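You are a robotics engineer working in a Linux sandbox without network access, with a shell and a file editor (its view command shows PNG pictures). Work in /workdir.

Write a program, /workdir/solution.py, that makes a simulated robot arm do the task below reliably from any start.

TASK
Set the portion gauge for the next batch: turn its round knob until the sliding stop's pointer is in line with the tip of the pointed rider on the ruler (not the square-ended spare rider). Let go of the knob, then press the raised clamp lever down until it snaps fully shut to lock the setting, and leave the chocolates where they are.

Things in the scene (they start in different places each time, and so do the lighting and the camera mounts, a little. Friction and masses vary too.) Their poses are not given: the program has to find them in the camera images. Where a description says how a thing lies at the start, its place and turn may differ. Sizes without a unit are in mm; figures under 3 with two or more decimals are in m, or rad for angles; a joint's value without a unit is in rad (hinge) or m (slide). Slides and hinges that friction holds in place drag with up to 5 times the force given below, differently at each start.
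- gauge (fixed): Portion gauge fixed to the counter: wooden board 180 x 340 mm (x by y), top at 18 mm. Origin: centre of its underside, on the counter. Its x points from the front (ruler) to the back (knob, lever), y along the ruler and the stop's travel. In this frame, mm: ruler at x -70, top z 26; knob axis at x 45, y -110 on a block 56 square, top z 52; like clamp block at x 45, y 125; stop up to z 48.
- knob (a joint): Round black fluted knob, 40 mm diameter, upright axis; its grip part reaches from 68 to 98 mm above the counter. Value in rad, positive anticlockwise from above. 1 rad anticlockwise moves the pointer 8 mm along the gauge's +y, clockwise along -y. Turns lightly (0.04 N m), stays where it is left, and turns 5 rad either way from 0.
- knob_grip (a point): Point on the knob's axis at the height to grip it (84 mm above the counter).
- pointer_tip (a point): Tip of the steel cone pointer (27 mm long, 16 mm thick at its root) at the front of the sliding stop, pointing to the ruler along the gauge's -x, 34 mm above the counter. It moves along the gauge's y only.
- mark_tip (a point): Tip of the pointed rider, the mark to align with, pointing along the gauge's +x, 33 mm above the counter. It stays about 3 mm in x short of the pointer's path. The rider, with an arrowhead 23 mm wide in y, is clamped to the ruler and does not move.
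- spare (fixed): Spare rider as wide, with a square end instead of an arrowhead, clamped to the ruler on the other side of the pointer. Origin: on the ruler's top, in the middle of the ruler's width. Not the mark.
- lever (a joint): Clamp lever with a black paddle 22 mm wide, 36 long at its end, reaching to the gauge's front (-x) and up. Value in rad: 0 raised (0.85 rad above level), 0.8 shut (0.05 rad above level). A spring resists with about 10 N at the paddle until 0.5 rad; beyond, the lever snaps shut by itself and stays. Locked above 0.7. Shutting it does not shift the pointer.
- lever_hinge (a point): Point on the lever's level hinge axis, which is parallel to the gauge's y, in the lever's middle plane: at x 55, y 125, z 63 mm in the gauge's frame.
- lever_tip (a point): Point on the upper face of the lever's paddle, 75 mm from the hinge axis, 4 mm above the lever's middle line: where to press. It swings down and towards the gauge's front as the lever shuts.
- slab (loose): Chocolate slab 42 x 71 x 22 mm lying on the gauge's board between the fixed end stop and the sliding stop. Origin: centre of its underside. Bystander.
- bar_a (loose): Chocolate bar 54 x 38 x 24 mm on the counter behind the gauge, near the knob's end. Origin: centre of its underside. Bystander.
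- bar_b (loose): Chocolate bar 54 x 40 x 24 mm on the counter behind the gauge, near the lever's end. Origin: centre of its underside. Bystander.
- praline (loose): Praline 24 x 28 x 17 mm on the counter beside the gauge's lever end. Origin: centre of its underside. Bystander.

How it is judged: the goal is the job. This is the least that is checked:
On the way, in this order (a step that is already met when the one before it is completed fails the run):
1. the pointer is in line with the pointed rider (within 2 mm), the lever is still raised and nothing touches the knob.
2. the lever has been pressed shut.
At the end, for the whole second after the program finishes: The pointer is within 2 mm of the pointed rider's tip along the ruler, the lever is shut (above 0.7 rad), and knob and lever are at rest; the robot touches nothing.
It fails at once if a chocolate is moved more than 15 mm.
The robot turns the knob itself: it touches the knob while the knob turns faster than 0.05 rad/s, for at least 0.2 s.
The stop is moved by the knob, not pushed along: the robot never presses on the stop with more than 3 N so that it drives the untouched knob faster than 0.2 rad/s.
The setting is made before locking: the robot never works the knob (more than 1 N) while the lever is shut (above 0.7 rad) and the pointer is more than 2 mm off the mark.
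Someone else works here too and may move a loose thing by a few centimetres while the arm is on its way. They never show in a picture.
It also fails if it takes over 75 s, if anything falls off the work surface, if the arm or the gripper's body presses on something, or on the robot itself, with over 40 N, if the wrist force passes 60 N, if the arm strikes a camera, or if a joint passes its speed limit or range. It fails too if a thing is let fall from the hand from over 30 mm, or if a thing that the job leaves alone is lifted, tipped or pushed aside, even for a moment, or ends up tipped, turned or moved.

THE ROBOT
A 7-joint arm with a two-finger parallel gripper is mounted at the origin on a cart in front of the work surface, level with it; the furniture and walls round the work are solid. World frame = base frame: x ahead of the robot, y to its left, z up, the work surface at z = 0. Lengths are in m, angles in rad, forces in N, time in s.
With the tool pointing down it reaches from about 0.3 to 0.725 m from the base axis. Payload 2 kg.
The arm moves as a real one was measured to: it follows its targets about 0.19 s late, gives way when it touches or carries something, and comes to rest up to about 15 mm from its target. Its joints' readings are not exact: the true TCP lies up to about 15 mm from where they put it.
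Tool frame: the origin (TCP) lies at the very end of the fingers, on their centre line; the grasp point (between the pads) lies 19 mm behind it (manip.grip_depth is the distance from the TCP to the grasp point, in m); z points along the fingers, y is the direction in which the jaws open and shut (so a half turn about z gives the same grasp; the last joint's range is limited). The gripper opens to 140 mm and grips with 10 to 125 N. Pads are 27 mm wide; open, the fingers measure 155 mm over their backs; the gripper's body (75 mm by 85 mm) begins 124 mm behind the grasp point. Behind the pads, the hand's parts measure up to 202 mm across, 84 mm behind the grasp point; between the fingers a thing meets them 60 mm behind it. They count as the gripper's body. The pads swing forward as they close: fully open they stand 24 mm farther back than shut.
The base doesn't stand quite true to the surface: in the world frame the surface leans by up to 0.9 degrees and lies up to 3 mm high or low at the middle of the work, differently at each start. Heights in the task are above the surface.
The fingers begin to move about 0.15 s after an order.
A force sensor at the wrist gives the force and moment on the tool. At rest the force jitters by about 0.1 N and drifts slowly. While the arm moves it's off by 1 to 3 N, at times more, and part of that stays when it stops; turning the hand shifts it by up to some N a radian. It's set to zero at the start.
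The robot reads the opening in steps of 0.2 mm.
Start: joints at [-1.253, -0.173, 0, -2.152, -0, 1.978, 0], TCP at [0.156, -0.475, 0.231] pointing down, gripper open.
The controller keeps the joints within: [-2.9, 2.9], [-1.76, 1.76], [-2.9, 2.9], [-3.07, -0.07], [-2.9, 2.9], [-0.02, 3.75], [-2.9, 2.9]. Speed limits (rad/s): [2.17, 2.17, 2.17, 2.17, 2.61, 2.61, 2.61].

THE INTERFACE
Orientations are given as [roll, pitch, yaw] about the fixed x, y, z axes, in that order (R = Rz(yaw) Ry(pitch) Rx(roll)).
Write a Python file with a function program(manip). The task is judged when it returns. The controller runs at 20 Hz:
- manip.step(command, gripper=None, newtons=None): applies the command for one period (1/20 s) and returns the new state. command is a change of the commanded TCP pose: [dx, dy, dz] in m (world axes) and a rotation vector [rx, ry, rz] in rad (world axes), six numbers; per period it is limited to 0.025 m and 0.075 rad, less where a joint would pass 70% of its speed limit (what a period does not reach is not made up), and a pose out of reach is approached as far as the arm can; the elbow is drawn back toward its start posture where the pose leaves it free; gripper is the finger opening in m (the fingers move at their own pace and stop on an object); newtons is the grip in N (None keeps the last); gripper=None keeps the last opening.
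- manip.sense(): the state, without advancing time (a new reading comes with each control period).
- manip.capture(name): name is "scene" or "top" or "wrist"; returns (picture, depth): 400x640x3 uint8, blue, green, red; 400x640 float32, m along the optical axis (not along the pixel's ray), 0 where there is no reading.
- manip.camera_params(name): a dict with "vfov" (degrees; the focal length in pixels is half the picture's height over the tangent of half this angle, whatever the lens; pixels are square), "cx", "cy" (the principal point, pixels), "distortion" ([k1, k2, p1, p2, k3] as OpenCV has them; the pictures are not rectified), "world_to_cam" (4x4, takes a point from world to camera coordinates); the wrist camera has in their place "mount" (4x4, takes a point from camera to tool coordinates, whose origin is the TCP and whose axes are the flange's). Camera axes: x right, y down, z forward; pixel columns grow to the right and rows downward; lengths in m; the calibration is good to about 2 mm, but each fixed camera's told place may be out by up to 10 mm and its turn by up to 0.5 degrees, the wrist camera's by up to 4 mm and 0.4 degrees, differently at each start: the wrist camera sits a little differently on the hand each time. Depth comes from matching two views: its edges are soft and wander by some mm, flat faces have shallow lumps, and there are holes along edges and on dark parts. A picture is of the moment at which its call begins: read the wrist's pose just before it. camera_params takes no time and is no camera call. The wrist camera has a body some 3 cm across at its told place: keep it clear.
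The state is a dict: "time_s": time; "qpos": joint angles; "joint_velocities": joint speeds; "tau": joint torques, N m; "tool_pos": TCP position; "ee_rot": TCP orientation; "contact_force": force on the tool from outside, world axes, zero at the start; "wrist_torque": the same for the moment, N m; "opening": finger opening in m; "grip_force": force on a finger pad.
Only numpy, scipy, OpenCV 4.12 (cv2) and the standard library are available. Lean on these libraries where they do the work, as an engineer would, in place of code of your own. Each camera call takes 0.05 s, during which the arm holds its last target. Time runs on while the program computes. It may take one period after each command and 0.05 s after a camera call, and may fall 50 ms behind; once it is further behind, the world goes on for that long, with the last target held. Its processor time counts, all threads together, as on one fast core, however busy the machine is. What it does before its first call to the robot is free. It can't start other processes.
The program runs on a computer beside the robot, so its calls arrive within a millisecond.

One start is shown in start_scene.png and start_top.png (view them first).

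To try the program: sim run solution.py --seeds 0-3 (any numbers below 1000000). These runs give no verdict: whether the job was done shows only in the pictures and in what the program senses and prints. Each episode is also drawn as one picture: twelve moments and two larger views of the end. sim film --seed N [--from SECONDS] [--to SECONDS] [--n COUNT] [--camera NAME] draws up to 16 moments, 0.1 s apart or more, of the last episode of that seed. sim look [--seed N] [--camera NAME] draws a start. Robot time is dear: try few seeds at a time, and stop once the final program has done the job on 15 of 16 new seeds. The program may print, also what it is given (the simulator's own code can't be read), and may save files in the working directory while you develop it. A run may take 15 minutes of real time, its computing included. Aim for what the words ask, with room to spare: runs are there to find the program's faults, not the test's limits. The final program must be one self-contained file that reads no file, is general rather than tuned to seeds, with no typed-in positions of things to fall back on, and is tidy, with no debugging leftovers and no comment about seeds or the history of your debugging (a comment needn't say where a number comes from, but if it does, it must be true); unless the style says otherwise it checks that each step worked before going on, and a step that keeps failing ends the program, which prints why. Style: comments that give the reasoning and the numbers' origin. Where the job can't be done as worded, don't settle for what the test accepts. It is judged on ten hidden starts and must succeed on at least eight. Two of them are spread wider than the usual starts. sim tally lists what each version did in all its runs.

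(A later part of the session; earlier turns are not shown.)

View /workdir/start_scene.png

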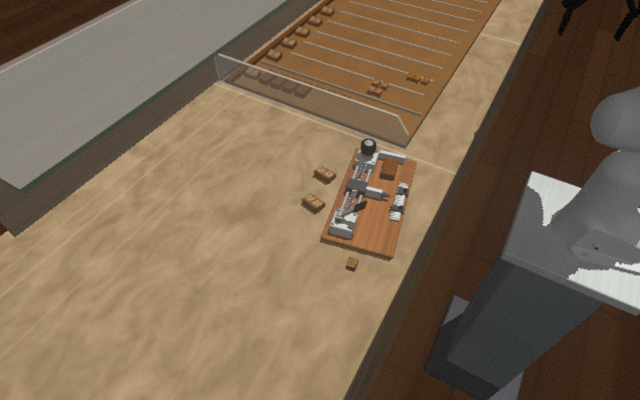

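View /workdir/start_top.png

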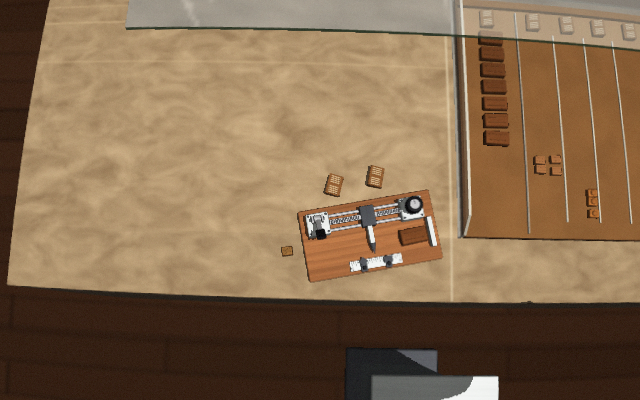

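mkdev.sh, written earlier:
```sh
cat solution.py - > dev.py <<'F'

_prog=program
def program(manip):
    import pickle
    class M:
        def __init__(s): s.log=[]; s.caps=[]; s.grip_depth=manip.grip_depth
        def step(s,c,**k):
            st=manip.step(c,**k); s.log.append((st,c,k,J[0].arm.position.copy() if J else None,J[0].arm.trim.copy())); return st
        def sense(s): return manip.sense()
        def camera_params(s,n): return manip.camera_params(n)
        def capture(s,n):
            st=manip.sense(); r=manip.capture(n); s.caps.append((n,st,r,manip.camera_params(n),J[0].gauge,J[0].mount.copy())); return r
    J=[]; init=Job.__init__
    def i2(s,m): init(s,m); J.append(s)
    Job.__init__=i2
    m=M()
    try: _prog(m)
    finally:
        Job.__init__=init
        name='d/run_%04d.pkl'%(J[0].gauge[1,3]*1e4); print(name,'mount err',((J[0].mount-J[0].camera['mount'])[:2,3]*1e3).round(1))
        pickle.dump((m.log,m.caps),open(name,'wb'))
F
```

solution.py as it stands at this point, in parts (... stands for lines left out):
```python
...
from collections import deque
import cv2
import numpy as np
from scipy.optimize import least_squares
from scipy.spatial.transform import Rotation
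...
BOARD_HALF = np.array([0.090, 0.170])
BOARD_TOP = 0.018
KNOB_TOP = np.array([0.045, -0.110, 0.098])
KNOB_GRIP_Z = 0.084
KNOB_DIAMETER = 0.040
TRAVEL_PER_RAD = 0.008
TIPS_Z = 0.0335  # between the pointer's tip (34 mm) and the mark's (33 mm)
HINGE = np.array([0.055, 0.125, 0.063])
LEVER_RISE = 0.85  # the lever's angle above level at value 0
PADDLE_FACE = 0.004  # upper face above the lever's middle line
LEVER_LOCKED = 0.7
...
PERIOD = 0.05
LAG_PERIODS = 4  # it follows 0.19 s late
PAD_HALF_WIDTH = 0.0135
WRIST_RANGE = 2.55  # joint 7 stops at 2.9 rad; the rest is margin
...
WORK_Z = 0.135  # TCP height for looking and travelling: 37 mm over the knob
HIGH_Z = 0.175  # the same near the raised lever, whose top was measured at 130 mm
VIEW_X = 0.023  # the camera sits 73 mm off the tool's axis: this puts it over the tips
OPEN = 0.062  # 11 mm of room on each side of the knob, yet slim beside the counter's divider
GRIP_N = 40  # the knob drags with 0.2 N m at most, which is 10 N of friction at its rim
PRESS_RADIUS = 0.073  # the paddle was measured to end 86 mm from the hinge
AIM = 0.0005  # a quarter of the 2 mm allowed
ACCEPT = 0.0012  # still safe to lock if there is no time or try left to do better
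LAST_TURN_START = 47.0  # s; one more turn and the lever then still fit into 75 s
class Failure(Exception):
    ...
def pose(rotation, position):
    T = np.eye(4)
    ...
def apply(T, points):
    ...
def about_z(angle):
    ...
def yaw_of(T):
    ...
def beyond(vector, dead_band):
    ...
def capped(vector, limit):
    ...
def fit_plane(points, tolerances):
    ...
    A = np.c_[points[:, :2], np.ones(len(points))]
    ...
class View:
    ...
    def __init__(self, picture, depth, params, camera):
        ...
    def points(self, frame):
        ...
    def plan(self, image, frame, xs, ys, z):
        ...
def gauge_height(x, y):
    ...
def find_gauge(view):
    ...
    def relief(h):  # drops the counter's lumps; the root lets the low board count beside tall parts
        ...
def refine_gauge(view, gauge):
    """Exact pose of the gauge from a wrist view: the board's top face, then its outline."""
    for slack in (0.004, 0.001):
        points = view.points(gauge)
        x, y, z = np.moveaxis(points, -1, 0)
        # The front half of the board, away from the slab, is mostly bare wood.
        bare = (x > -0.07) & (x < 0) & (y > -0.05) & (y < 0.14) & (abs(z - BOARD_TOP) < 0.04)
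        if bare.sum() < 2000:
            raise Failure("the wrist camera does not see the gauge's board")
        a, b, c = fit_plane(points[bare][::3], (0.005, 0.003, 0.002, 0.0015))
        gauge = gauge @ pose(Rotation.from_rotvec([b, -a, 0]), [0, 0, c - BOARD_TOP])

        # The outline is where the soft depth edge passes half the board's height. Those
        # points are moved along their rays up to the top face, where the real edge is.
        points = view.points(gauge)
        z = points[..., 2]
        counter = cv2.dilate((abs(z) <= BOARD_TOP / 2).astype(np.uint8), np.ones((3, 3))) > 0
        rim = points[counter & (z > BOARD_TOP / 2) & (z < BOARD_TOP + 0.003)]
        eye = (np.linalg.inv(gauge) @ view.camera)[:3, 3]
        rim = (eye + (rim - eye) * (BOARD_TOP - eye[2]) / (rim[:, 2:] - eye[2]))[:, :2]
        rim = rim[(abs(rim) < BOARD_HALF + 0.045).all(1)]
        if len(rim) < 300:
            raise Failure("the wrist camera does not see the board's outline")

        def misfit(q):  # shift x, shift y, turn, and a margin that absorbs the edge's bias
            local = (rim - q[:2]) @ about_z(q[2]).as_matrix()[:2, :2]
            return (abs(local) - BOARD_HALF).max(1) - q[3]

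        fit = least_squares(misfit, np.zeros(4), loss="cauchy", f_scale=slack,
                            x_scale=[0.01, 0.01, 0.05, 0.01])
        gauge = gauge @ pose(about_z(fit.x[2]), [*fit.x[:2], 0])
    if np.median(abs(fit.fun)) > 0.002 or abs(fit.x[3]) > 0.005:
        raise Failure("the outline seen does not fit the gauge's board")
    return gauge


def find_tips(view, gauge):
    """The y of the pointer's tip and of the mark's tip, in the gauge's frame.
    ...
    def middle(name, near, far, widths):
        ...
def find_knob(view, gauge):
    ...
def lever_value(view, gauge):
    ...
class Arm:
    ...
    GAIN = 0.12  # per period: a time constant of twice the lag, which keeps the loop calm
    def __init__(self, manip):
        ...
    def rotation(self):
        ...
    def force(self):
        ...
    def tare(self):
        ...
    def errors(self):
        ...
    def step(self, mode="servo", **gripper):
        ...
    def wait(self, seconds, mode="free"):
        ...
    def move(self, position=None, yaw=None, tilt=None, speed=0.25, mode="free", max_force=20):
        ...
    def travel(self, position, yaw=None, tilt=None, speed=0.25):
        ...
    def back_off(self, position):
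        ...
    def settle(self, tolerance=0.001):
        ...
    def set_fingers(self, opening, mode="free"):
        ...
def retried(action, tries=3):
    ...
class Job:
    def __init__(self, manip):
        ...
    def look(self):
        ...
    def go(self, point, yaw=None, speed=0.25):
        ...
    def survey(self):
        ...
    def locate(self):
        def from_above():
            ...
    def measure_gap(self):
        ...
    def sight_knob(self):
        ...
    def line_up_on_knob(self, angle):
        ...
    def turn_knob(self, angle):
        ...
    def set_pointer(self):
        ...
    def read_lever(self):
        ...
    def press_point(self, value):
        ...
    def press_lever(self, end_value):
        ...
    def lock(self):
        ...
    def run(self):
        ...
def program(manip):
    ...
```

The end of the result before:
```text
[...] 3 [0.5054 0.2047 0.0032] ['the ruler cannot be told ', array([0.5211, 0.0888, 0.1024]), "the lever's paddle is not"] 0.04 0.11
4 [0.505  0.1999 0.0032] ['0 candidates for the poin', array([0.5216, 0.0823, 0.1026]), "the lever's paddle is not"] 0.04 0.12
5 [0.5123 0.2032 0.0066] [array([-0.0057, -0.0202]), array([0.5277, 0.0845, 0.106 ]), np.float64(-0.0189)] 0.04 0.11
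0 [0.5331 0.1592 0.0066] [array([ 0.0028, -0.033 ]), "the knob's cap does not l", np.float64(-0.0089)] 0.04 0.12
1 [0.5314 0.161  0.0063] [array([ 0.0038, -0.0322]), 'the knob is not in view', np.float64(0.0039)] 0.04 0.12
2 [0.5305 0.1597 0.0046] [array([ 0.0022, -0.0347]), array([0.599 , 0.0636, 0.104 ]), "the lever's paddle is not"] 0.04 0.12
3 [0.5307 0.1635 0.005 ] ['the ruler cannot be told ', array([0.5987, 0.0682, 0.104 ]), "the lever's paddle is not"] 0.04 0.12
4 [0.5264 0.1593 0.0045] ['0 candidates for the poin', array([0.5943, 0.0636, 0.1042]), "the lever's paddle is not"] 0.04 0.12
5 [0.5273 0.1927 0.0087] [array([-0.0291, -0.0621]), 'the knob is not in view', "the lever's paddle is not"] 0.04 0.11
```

```bash
cd /workdir; python3 - <<'E'
s=open('solution.py').read()
s=s.replace("    for slack in (0.004, 0.001):\n        points = view.points(gauge)\n","    for slacks in ((0.03, 0.01, 0.003), (0.001,)):  # the first guess can be some 30 mm out\n        points = view.points(gauge)\n")
s=s.replace("""        fit = least_squares(misfit, np.zeros(4), loss="cauchy", f_scale=slack,
                            x_scale=[0.01, 0.01, 0.05, 0.01])
        gauge = gauge @ pose(about_z(fit.x[2]), [*fit.x[:2], 0])
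    if np.median(abs(fit.fun)) > 0.002 or abs(fit.x[3]) > 0.005:
""","""        q = np.zeros(4)
        for slack in slacks:
            q = least_squares(misfit, q, loss="cauchy", f_scale=slack, x_scale=[1, 1, 5, 1]).x
        gauge = gauge @ pose(about_z(q[2]), [*q[:2], 0])
    fits = abs(misfit(q)) < 0.002
    on_ends = fits & (abs(rim[:, 0]) < BOARD_HALF[0] - 0.01)  # only these fix the board's y
    if fits.mean() < 0.5 or on_ends.sum() < 60 or abs(q[3]) > 0.005:
""")
open('solution.py','w').write(s)
E
python3 - <<'E'
from solution import *
import pickle,glob,time
rng=np.random.default_rng(0)
for f in ('5040','5160'):
    G,S,L=pickle.load(open(f'd/p1_{f}.pkl','rb'))
    for i in (0,1,5):
        s=S[i]; v=View(s['im'],s['d'],s['p'],s['T']); g=refine_gauge(v,G); out=[]
        for k in range(14):
            try: out.append(round(1e3*np.linalg.norm(refine_gauge(v,g@pose(about_z(rng.uniform(-.07,.07)),rng.uniform(-1,1,3)*[.04,.04,.025]))[:3,3]-g[:3,3]),1).item())
            except Failure as e: out.append('F')
        print(g[:3,3].round(4),out)
E
sh mkdev.sh; sim run dev.py --seeds 0-1
```

```text
[0.5107 0.2011 0.0043] [0.0, 0.0, 0.0, 0.0, 0.0, 0.0, 0.0, 0.1, 0.1, 0.1, 0.0, 0.0, 0.0, 0.0]
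[0.5092 0.2043 0.005 ] [0.0, 0.0, 0.0, 0.0, 0.0, 'F', 0.0, 0.0, 0.0, 'F', 'F', 0.0, 0.0, 0.0]
[0.5122 0.2033 0.0067] [0.1, 0.1, 0.1, 0.0, 0.1, 0.0, 0.1, 0.1, 0.1, 0.1, 0.1, 0.1, 0.0, 0.1]
[0.533  0.1592 0.0067] [0.0, 0.0, 0.1, 0.0, 0.0, 0.0, 0.0, 0.0, 0.0, 0.1, 'F', 'F', 0.0, 0.0]
[0.5314 0.161  0.0063] [0.0, 0.0, 0.1, 0.0, 0.0, 0.0, 0.1, 0.0, 0.1, 0.0, 0.0, 0.0, 0.1, 0.1]
[0.5342 0.1623 0.009 ] [0.1, 0.0, 0.0, 0.1, 0.1, 0.1, 0.1, 0.1, 0.1, 0.0, 0.0, 0.1, 0.0, 0.1]
seed 0: ran (31.8 s, 1.0 s of it while the program computed)
  peaks (forces smoothed over 0.04 s; joint_speed as a share of its limit): {'wrist_N': 14.41, 'joint_speed': 0.48}
  printed:
    5.0 s: the mark is -15.73 mm from the pointer
    19.9 s: the mark is +0.24 mm from the pointer
    22.3 s: the lever is at -0.01 rad
    28.6 s: the lever is at 0.79 rad
    30.3 s: the mark is +0.10 mm from the pointer
    done: the pointer is on the mark and the lever is shut
    d/run_2037.pkl mount err [-3.   0.8]
seed 1: ran (35.7 s, 0.9 s of it while the program computed)
  peaks (forces smoothed over 0.04 s; joint_speed as a share of its limit): {'wrist_N': 11.04, 'joint_speed': 0.47}
  printed:
    5.0 s: the mark is -36.29 mm from the pointer
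    23.8 s: the mark is +0.01 mm from the pointer
    26.1 s: the lever is at -0.00 rad
    32.4 s: the lever is at 0.80 rad
    34.2 s: the mark is +0.02 mm from the pointer
    done: the pointer is on the mark and the lever is shut
    d/run_1630.pkl mount err [-0.6 -3.2]
seed 0 drawn, picture: /workdir/pics/film_8_0.png
seed 1 drawn, picture: /workdir/pics/film_8_1.png
2 run
```

View /workdir/pics/film_8_1.png

```bash
cd /workdir; python3 - <<'E'
import pickle,numpy as np,cv2
np.set_printoptions(suppress=True,linewidth=200)
L,C=pickle.load(open('d/run_1630.pkl','rb'))
for st,c,k,ref,trim in L[170::5]:
    print('%.2f'%st['time_s'],(st['tool_pos']*1e3).round(1),((st['tool_pos']-ref)*1e3).round(1),(trim*1e3).round(1),'F',st['contact_force'].round(1),'Mz %.2f op %.1f g %.0f q7 %.2f'%(st['wrist_torque'][2],st['opening']*1e3,st['grip_force'],st['qpos'][6]))
ims=[c[2][0] for c in C[1:]]; ims+= [ims[0]*0]*(len(ims)%2)
cv2.imwrite('v.png',np.vstack([np.hstack(ims[i:i+2]) for i in range(0,len(ims),2)]))
E
```

View /workdir/v.png

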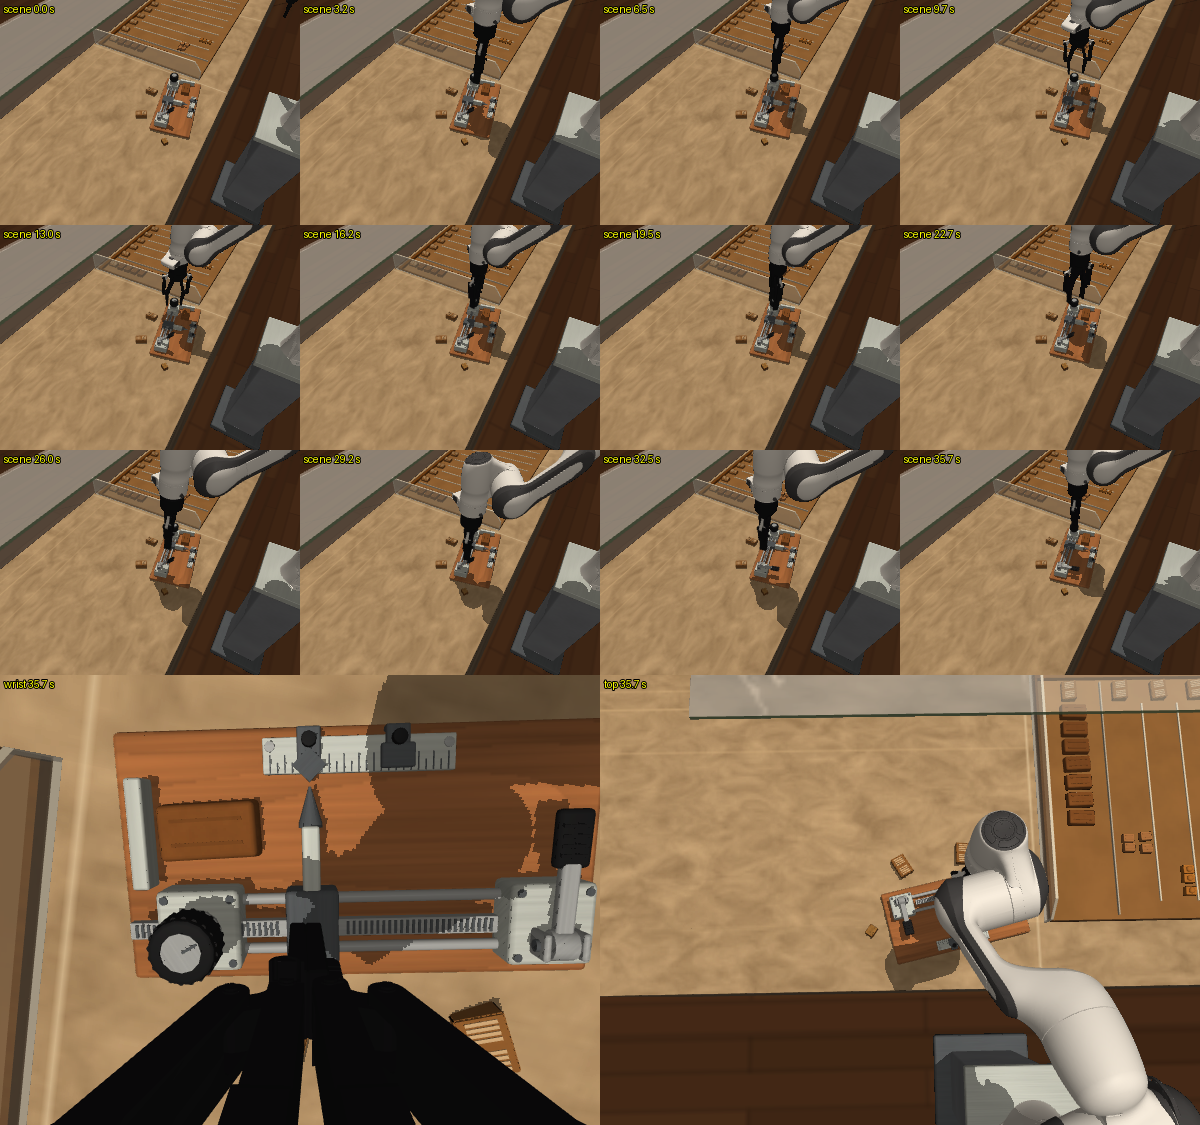

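```text
9.28 [594.4  63.3 140.3] [-3.6 -2.   6. ] [0. 0. 0.] F [-0.7  1.   0.3] Mz 0.01 op 62.0 g 0 q7 -1.98
9.53 [592.8  64.  130.5] [-2.4 -2.1 14.7] [0. 0. 0.] F [-1.1  1.2  0.3] Mz 0.01 op 62.0 g 0 q7 -1.98
9.78 [591.3  64.8 114.9] [-3.8 -1.3 -0.6] [0. 0. 0.] F [-0.9  0.7 -0.2] Mz 0.02 op 62.0 g 0 q7 -1.98
10.03 [593.   64.7 114.6] [-2.1 -1.4 -1. ] [1.9 0.8 0.6] F [-0.8  0.8  0. ] Mz 0.01 op 62.0 g 0 q7 -1.98
10.28 [595.7  65.2 115.1] [ 0.5 -1.   0.8] [2.4 1.4 1. ] F [-0.5  0.7  0.1] Mz 0.01 op 62.0 g 0 q7 -1.99
10.53 [596.4  64.9 112.7] [ 1.2 -1.  10.6] [1.8 1.9 1. ] F [-0.6  0.8  0.1] Mz 0.01 op 62.0 g 0 q7 -2.00
10.78 [594.2  64.6 100.9] [-1.  -1.1 13.7] [ 1.6  2.6 -1.2] F [-0.8  1.8  0. ] Mz -0.00 op 62.0 g 0 q7 -2.00
11.03 [593.6  65.   83. ] [-1.8 -0.5  9.4] [ 2.4  3.2 -3.2] F [-1.3  0.6  0.5] Mz 0.00 op 62.0 g 0 q7 -2.00
11.28 [594.2  65.1  68.9] [-1.1 -0.3 -1.9] [ 3.1  3.4 -3.5] F [-0.7  1.2 -0.2] Mz 0.00 op 62.0 g 0 q7 -2.00
11.53 [594.8  64.9  66.8] [-0.6 -0.5 -4. ] [ 3.2  3.5 -2.6] F [-0.7  0.8  0.1] Mz 0.00 op 62.0 g 0 q7 -2.00
11.78 [594.9  65.   66.8] [-0.5 -0.4 -4. ] [ 3.5  3.8 -0.4] F [-0.7  0.9  0.1] Mz 0.01 op 62.0 g 0 q7 -2.00
12.03 [594.8  65.2  66.7] [-0.6 -0.2 -4.1] [3.8 4.  1.9] F [-0.6  0.8  0.2] Mz 0.01 op 62.0 g 0 q7 -2.00
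12.28 [595.2  65.4  67.1] [-0.1 -0.  -3.7] [4.1 4.1 4.1] F [-0.8  0.9 -0. ] Mz 0.01 op 62.0 g 0 q7 -2.00
12.53 [596.7  65.6  68.6] [ 1.4  0.2 -2.2] [3.8 4.1 5.9] F [-0.9  0.9  0.3] Mz 0.01 op 62.0 g 0 q7 -2.00
12.78 [597.5  65.7  70.2] [ 2.1  0.2 -0.6] [2.9 3.9 6.7] F [-1.   1.   0.2] Mz 0.01 op 62.0 g 0 q7 -2.00
13.03 [597.7  65.8  70.9] [2.4 0.3 0.1] [1.8 3.8 6.8] F [-0.8  1.   0.2] Mz 0.01 op 62.0 g 0 q7 -2.00
13.28 [597.7  65.7  70.9] [2.4 0.2 0.1] [0.5 3.6 6.8] F [-0.8  1.   0.1] Mz 0.01 op 62.0 g 0 q7 -2.01
13.53 [597.7  65.7  70.9] [2.4 0.3 0.1] [-0.2  3.6  6.7] F [-0.8  1.   0.2] Mz 0.01 op 62.0 g 0 q7 -2.01
13.78 [597.1  65.4  71.3] [ 1.8 -0.1  0.5] [-0.4  3.4  7.5] F [-0.3  0.9 -1.5] Mz 0.00 op 38.1 g 44 q7 -2.01
14.03 [597.1  65.3  71.3] [ 1.8 -0.1  0.5] [-0.4  3.4  7.5] F [-0.3  1.2 -1.9] Mz -0.02 op 38.1 g 44 q7 -2.01
14.28 [597.1  65.3  71.3] [ 1.8 -0.1  0.5] [-0.4  3.4  7.5] F [-0.5  1.2 -0.9] Mz 0.08 op 38.1 g 44 q7 -2.01
14.53 [596.9  65.2  71.3] [ 1.6 -0.2  0.5] [-0.4  3.4  7.5] F [-2.3  1.7  0.3] Mz 0.07 op 38.1 g 44 q7 -1.87
14.78 [596.4  65.   71.3] [ 1.1 -0.4  0.5] [-0.4  3.4  7.5] F [-1.9  0.7  0.5] Mz 0.07 op 38.1 g 44 q7 -1.59
15.03 [595.9  65.1  71.3] [ 0.5 -0.4  0.6] [-0.4  3.4  7.5] F [-2.4  0.4  0.5] Mz 0.08 op 38.1 g 44 q7 -1.28
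15.28 [595.4  65.2  71.4] [ 0.  -0.2  0.6] [-0.4  3.4  7.5] F [-2.8  2.1 -0.1] Mz 0.08 op 38.1 g 44 q7 -0.98
15.53 [594.9  65.4  71.5] [-0.4 -0.   0.7] [-0.4  3.4  7.5] F [-2.9  2.   0.3] Mz 0.07 op 38.1 g 44 q7 -0.67
15.78 [594.5  65.9  71.4] [-0.8  0.4  0.6] [-0.4  3.4  7.5] F [-2.   1.8 -0.9] Mz 0.07 op 38.1 g 44 q7 -0.37
16.03 [594.2  66.4  71.5] [-1.2  0.9  0.7] [-0.4  3.4  7.5] F [-0.3  1.7 -2.7] Mz 0.07 op 38.1 g 44 q7 -0.06
16.28 [594.1  66.9  71.5] [-1.3  1.5  0.8] [-0.2  3.5  7.1] F [ 1.9  2.5 -4.6] Mz 0.07 op 38.1 g 44 q7 0.25
16.53 [594.1  67.4  71.5] [-1.3  2.   0.7] [0.1 3.7 6.6] F [ 3.2  2.4 -5. ] Mz 0.07 op 38.1 g 44 q7 0.55
16.78 [594.2  67.9  71.5] [-1.1  2.5  0.7] [0.8 3.8 5.9] F [ 4.1  2.6 -4.3] Mz 0.07 op 38.1 g 44 q7 0.86
17.03 [594.6  68.3  71.4] [-0.8  2.9  0.6] [1.5 4.  5.4] F [ 5.   2.1 -3.5] Mz 0.07 op 38.1 g 44 q7 1.17
17.28 [595.1  68.6  71.4] [-0.3  3.2  0.6] [2.3 4.2 4.9] F [ 5.   1.2 -3.6] Mz 0.06 op 38.1 g 44 q7 1.47
17.53 [595.7  68.7  71.5] [0.3 3.3 0.7] [3.  4.2 4.4] F [ 4.6  2.1 -2.9] Mz 0.05 op 38.1 g 44 q7 1.78
17.78 [596.2  68.7  71.5] [0.9 3.3 0.7] [3.6 4.3 4.1] F [ 3.6  1.2 -2.8] Mz 0.04 op 38.1 g 44 q7 2.08
18.03 [596.7  68.5  71.4] [1.3 3.1 0.7] [4.  4.3 3.8] F [ 3.1  1.1 -2.6] Mz 0.01 op 38.1 g 44 q7 2.34
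18.28 [596.8  68.4  71.5] [1.5 3.  0.7] [4.4 4.3 3.6] F [ 2.9  0.7 -2.3] Mz 0.03 op 38.1 g 44 q7 2.41
18.53 [597.1  68.5  71.4] [1.7 3.  0.6] [4.5 4.2 3.5] F [-1.4 -0.3  2.9] Mz 0.03 op 38.1 g 44 q7 2.42
18.78 [597.1  68.5  71.3] [1.7 3.1 0.5] [4.5 4.1 3.7] F [-2.3 -0.6  3.6] Mz 0.05 op 38.1 g 44 q7 2.44
19.03 [597.1  68.5  71.3] [1.8 3.  0.5] [4.4 4.  3.9] F [-2.1 -1.1  3.4] Mz 0.05 op 38.1 g 44 q7 2.45
19.28 [596.8  69.3  70.7] [ 1.5  3.8 -0. ] [4.4 4.  3.9] F [ 0.  -0.2  0.1] Mz 0.00 op 60.0 g 0 q7 2.46
19.53 [596.3  71.4  70.2] [ 1.   6.  -0.6] [4.4 4.  3.9] F [-0.5 -0.2 -0. ] Mz -0.00 op 62.0 g 0 q7 2.47
19.78 [596.2  70.9  69.8] [ 0.8  5.5 -2.8] [4.1 2.  4.2] F [-0.4 -0.4  0.1] Mz -0.00 op 62.0 g 0 q7 2.47
20.03 [598.7  68.4  72.5] [  3.5   2.7 -17.9] [ 3.4 -0.5  5.3] F [-0.9 -0.  -0.6] Mz -0.00 op 62.0 g 0 q7 2.49
20.28 [600.1  67.5  92.1] [  4.9   1.4 -20.2] [ 0.8 -1.8  9.6] F [-0.9  0.5 -0.3] Mz -0.01 op 62.0 g 0 q7 2.51
20.53 [597.9  67.2 120.8] [  2.9   0.8 -12.6] [-1.6 -2.6 12.1] F [-0.3  0.5  0.7] Mz 0.00 op 62.0 g 0 q7 2.52
20.78 [595.3  66.9 142.7] [0.3 0.4 2.1] [-2.5 -3.  11.2] F [-0.7 -0.2  0.9] Mz -0.01 op 62.0 g 0 q7 2.52
21.03 [593.9  66.8 146.4] [ 0.2 -2.3  5.8] [-2.5 -3.  11.2] F [-0.6 -0.2  0.1] Mz -0.02 op 62.0 g 0 q7 2.52
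21.28 [592.8  72.2 146. ] [ 3.  -4.6  5.4] [-2.5 -3.  11.2] F [-0.1  0.  -0.7] Mz -0.02 op 62.0 g 0 q7 2.39
21.53 [591.4  80.6 145.8] [ 5.5 -4.   5.1] [-2.5 -3.  11.2] F [-1.2  0.3  0.4] Mz -0.01 op 62.0 g 0 q7 2.13
21.78 [589.5  88.8 146.2] [ 7.6 -3.8  5.4] [-2.5 -3.  11.2] F [ 0.  -0.2  0.2] Mz 0.00 op 62.0 g 0 q7 1.84
22.03 [585.5  96.8 146.5] [ 7.6 -3.7  5.7] [-2.5 -3.  11.2] F [ 0.   0.2 -0.3] Mz 0.01 op 62.0 g 0 q7 1.55
22.28 [580.9 104.8 146.8] [ 7.  -3.5  5.9] [-2.5 -3.  11.2] F [0.6 0.1 0.6] Mz 0.01 op 62.0 g 0 q7 1.26
22.53 [576.3 112.7 147.1] [ 6.4 -3.5  6.1] [-2.5 -3.  11.2] F [0.3 0.2 0.1] Mz 0.01 op 62.0 g 0 q7 0.97
22.78 [571.8 120.7 147.3] [ 5.9 -3.4  6.4] [-2.5 -3.  11.2] F [0.3 0.8 0.5] Mz 0.01 op 62.0 g 0 q7 0.68
23.03 [567.4 128.6 147.6] [ 5.3 -3.2  6.5] [-2.5 -3.  11.2] F [ 0.6  0.9 -0.3] Mz 0.02 op 62.0 g 0 q7 0.39
23.28 [563.6 135.  147.8] [2.8 0.6 6.7] [-2.5 -3.  11.2] F [-0.2  1.4  0.5] Mz 0.04 op 62.0 g 0 q7 0.14
23.53 [562.6 135.6 148. ] [1.8 1.2 7. ] [-2.5 -3.  11.2] F [ 0.3  0.7 -0. ] Mz 0.02 op 62.0 g 0 q7 0.08
23.78 [562.4 135.5 147.9] [1.6 1.2 6.8] [-2.5 -3.  11.2] F [0.4 0.8 0.1] Mz 0.02 op 62.0 g 0 q7 0.07
24.20 [562.5 135.5 148.1] [ 2.1  0.4 -2.3] [-2.5 -3.  11.2] F [0.3 0.8 0. ] Mz 0.02 op 39.6 g 0 q7 0.07
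24.45 [561.3 136.1 160.6] [  2.   -1.7 -19.2] [-2.5 -3.  11.2] F [ 0.4  0.5 -0.3] Mz 0.02 op 0.0 g 0 q7 0.07
24.70 [560.  137.4 186.9] [ 1.6 -5.6  5.7] [-2.5 -3.  11.2] F [0.2 1.4 0.9] Mz 0.02 op 0.0 g 0 q7 0.07
24.95 [556.2 148.5 189. ] [  5.2 -43.8   8.6] [-2.5 -3.  11.2] F [ 0.9 -0.5 -0.6] Mz 0.02 op 0.0 g 0 q7 0.07
25.20 [543.4 203.8 189.4] [  1.6 -49.   10. ] [-2.5 -3.  11.2] F [0.8 0.6 0. ] Mz 0.02 op 0.0 g 0 q7 0.16
25.45 [530.2 267.2 188.9] [ -5.5 -26.2  10.1] [-2.5 -3.  11.2] F [-0.4  1.2 -0.2] Mz 0.02 op 0.0 g 0 q7 0.26
25.70 [526.6 295.4 186.9] [-8.9  0.2  8.2] [-2.5 -3.  11.2] F [ 0.4  1.6 -0.2] Mz 0.02 op 0.0 g 0 q7 0.31
25.95 [529.8 293.3 186.7] [-5.7 -1.8  8. ] [-2.5 -3.  11.2] F [0.5 1.  0.3] Mz 0.02 op 0.0 g 0 q7 0.31
26.33 [530.5 292.4 187.1] [-5.  -2.8  8.5] [-2.5 -3.  11.2] F [ 0.3  0.9 -0. ] Mz 0.01 op 0.0 g 0 q7 0.31
26.58 [530.4 292.2 186.3] [-6.3 -3.3 19.8] [-2.5 -3.  11.2] F [0.2 1.  0.2] Mz 0.01 op 0.0 g 0 q7 0.31
26.83 [529.4 291.  173.8] [-9.5 -5.2 30.9] [-2.5 -3.  11.2] F [-0.6  1.   0.7] Mz 0.02 op 0.0 g 0 q7 0.31
27.08 [531.9 292.2 151.2] [-7.7 -4.2 16.3] [-2.5 -3.  11.2] F [ 0.1  0.9 -0.5] Mz 0.01 op 0.0 g 0 q7 0.31
27.33 [532.9 292.4 144.7] [-6.6 -3.9  9.8] [-1.7 -2.5 10.1] F [0.3 0.9 0.3] Mz 0.01 op 0.0 g 0 q7 0.31
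27.58 [535.2 293.8 144.6] [-4.4 -2.5  9.7] [ 1.8 -0.4  4.3] F [0.1 1.1 0.3] Mz 0.01 op 0.0 g 0 q7 0.31
27.83 [537.7 295.4 139.7] [-1.9 -0.9  4.8] [ 3.7  0.6 -0.4] F [0.2 0.9 0.4] Mz 0.02 op 0.0 g 0 q7 0.31
28.08 [539.2 296.1 134.9] [-0.4 -0.2 -0. ] [ 4.3  0.9 -1.8] F [0.5 0.9 0.1] Mz 0.02 op 0.0 g 0 q7 0.31
28.33 [539.2 296.3 132.7] [5.8 1.4 1.4] [ 4.2  0.9 -1.5] F [0.7 0.6 0.2] Mz 0.02 op 0.0 g 0 q7 0.31
28.58 [535.6 296.3 126.2] [ 8.   2.7 -0.8] [ 2.4  0.3 -0.6] F [0.4 0.6 0.3] Mz 0.02 op 0.0 g 0 q7 0.31
28.83 [530.  295.  120.5] [ 7.7  2.7 -1.8] [-0.4 -0.9  1.9] F [ 0.4  1.2 -0. ] Mz 0.01 op 0.0 g 0 q7 0.31
29.08 [528.6 294.6 120.7] [11.2  3.5  3.8] [-3.7 -2.2  3.6] F [3.4 1.8 0. ] Mz 0.01 op 0.0 g 1 q7 0.31
29.33 [528.1 294.6 120.6] [15.   4.6  9.5] [-9.6 -4.1  2. ] F [5.4 2.3 2.4] Mz 0.01 op -0.0 g 3 q7 0.31
29.58 [523.9 293.7 117.2] [14.5  4.6 12.3] [-17.4  -6.6  -2.5] F [7.1 3.1 2.4] Mz 0.00 op -0.0 g 3 q7 0.32
29.83 [510.9 290.1 104.2] [4.7 1.8 5.9] [-22.9  -8.5  -6.3] F [4.1 2.8 1.9] Mz 0.01 op -0.0 g 2 q7 0.32
30.08 [491.5 281.2  86.8] [-12.4  -6.5  -4.7] [-20.7  -7.6  -4.9] F [ 0.3  0.8 -0.6] Mz 0.01 op 0.0 g 0 q7 0.33
30.33 [487.4 277.9  81.9] [-15.   -9.3  -3.9] [-13.1  -3.5  -0.4] F [0.3 0.8 0.2] Mz 0.02 op 0.0 g 0 q7 0.33
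30.58 [490.6 278.9  82.6] [-11.8  -8.4  -3.2] [-13.1  -3.5  -0.4] F [0.4 1.  0.2] Mz 0.02 op 0.0 g 0 q7 0.33
30.83 [497.6 279.7  84.9] [-9.2 -8.6 -9. ] [ 4.3  0.9 -1.7] F [-0.1  0.2 -0. ] Mz 0.01 op 0.0 g 0 q7 0.33
31.08 [512.3 283.8  95.9] [ -7.3  -7.8 -22. ] [ 4.3  0.9 -1.7] F [ 0.8  0.8 -0.7] Mz 0.01 op 0.0 g 0 q7 0.33
31.33 [525.8 287.6 121.4] [ -7.   -7.3 -21.1] [ 4.3  0.9 -1.7] F [-0.1  1.   0.2] Mz 0.01 op 0.0 g 0 q7 0.33
31.58 [538.  290.7 145.7] [-1.3 -5.9 -9.1] [ 4.3  0.9 -1.7] F [0.6 0.9 0.1] Mz 0.02 op 0.0 g 0 q7 0.33
31.83 [543.3 292.4 153.3] [ 4.1 -4.2 -9.6] [ 4.3  0.9 -1.7] F [0.1 1.1 0.2] Mz 0.02 op 0.0 g 0 q7 0.33
32.08 [544.5 292.8 162. ] [  5.8  -4.  -19.4] [ 4.3  0.9 -1.7] F [-0.   0.8 -1. ] Mz 0.01 op 0.0 g 0 q7 0.33
32.33 [547.6 294.8 174. ] [ 9.  -2.1 -7.6] [ 4.3  0.9 -1.7] F [0.3 1.  0.6] Mz 0.01 op 0.0 g 0 q7 0.33
32.72 [547.2 294.5 174.2] [ 7.8  2.5 -6.2] [ 4.3  0.9 -1.7] F [-0.   1.   0.1] Mz 0.01 op 0.0 g 0 q7 0.33
32.97 [551.1 283.7 172.7] [ 4.9 37.9  3.3] [ 4.3  0.9 -1.7] F [-0.7  2.7  1.3] Mz 0.03 op 0.0 g 0 q7 0.31
33.22 [559.8 229.6 160.2] [ 5.1 40.4  4.3] [ 4.3  0.9 -1.7] F [-0.1  0.9  0.9] Mz 0.01 op 0.0 g 0 q7 0.23
33.47 [568.5 168.1 146.5] [ 7.  25.   1.6] [ 4.3  0.9 -1.7] F [ 1.1  0.8 -0.3] Mz 0.02 op 0.0 g 0 q7 0.13
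33.72 [570.6 132.3 138.1] [ 8.4 -5.9 -5.7] [ 4.3  0.9 -1.7] F [ 0.4 -0.1  0.1] Mz 0.02 op 0.0 g 0 q7 0.06
33.97 [569.5 132.5 138.2] [ 7.3 -5.7 -5.5] [ 4.3  0.9 -1.7] F [0.3 0.7 0. ] Mz 0.01 op 0.0 g 0 q7 0.06
34.22 [569.  134.  138.7] [ 6.8 -4.2 -5. ] [ 4.3  0.9 -1.7] F [0.1 0.7 0. ] Mz 0.02 op 0.0 g 0 q7 0.06
```

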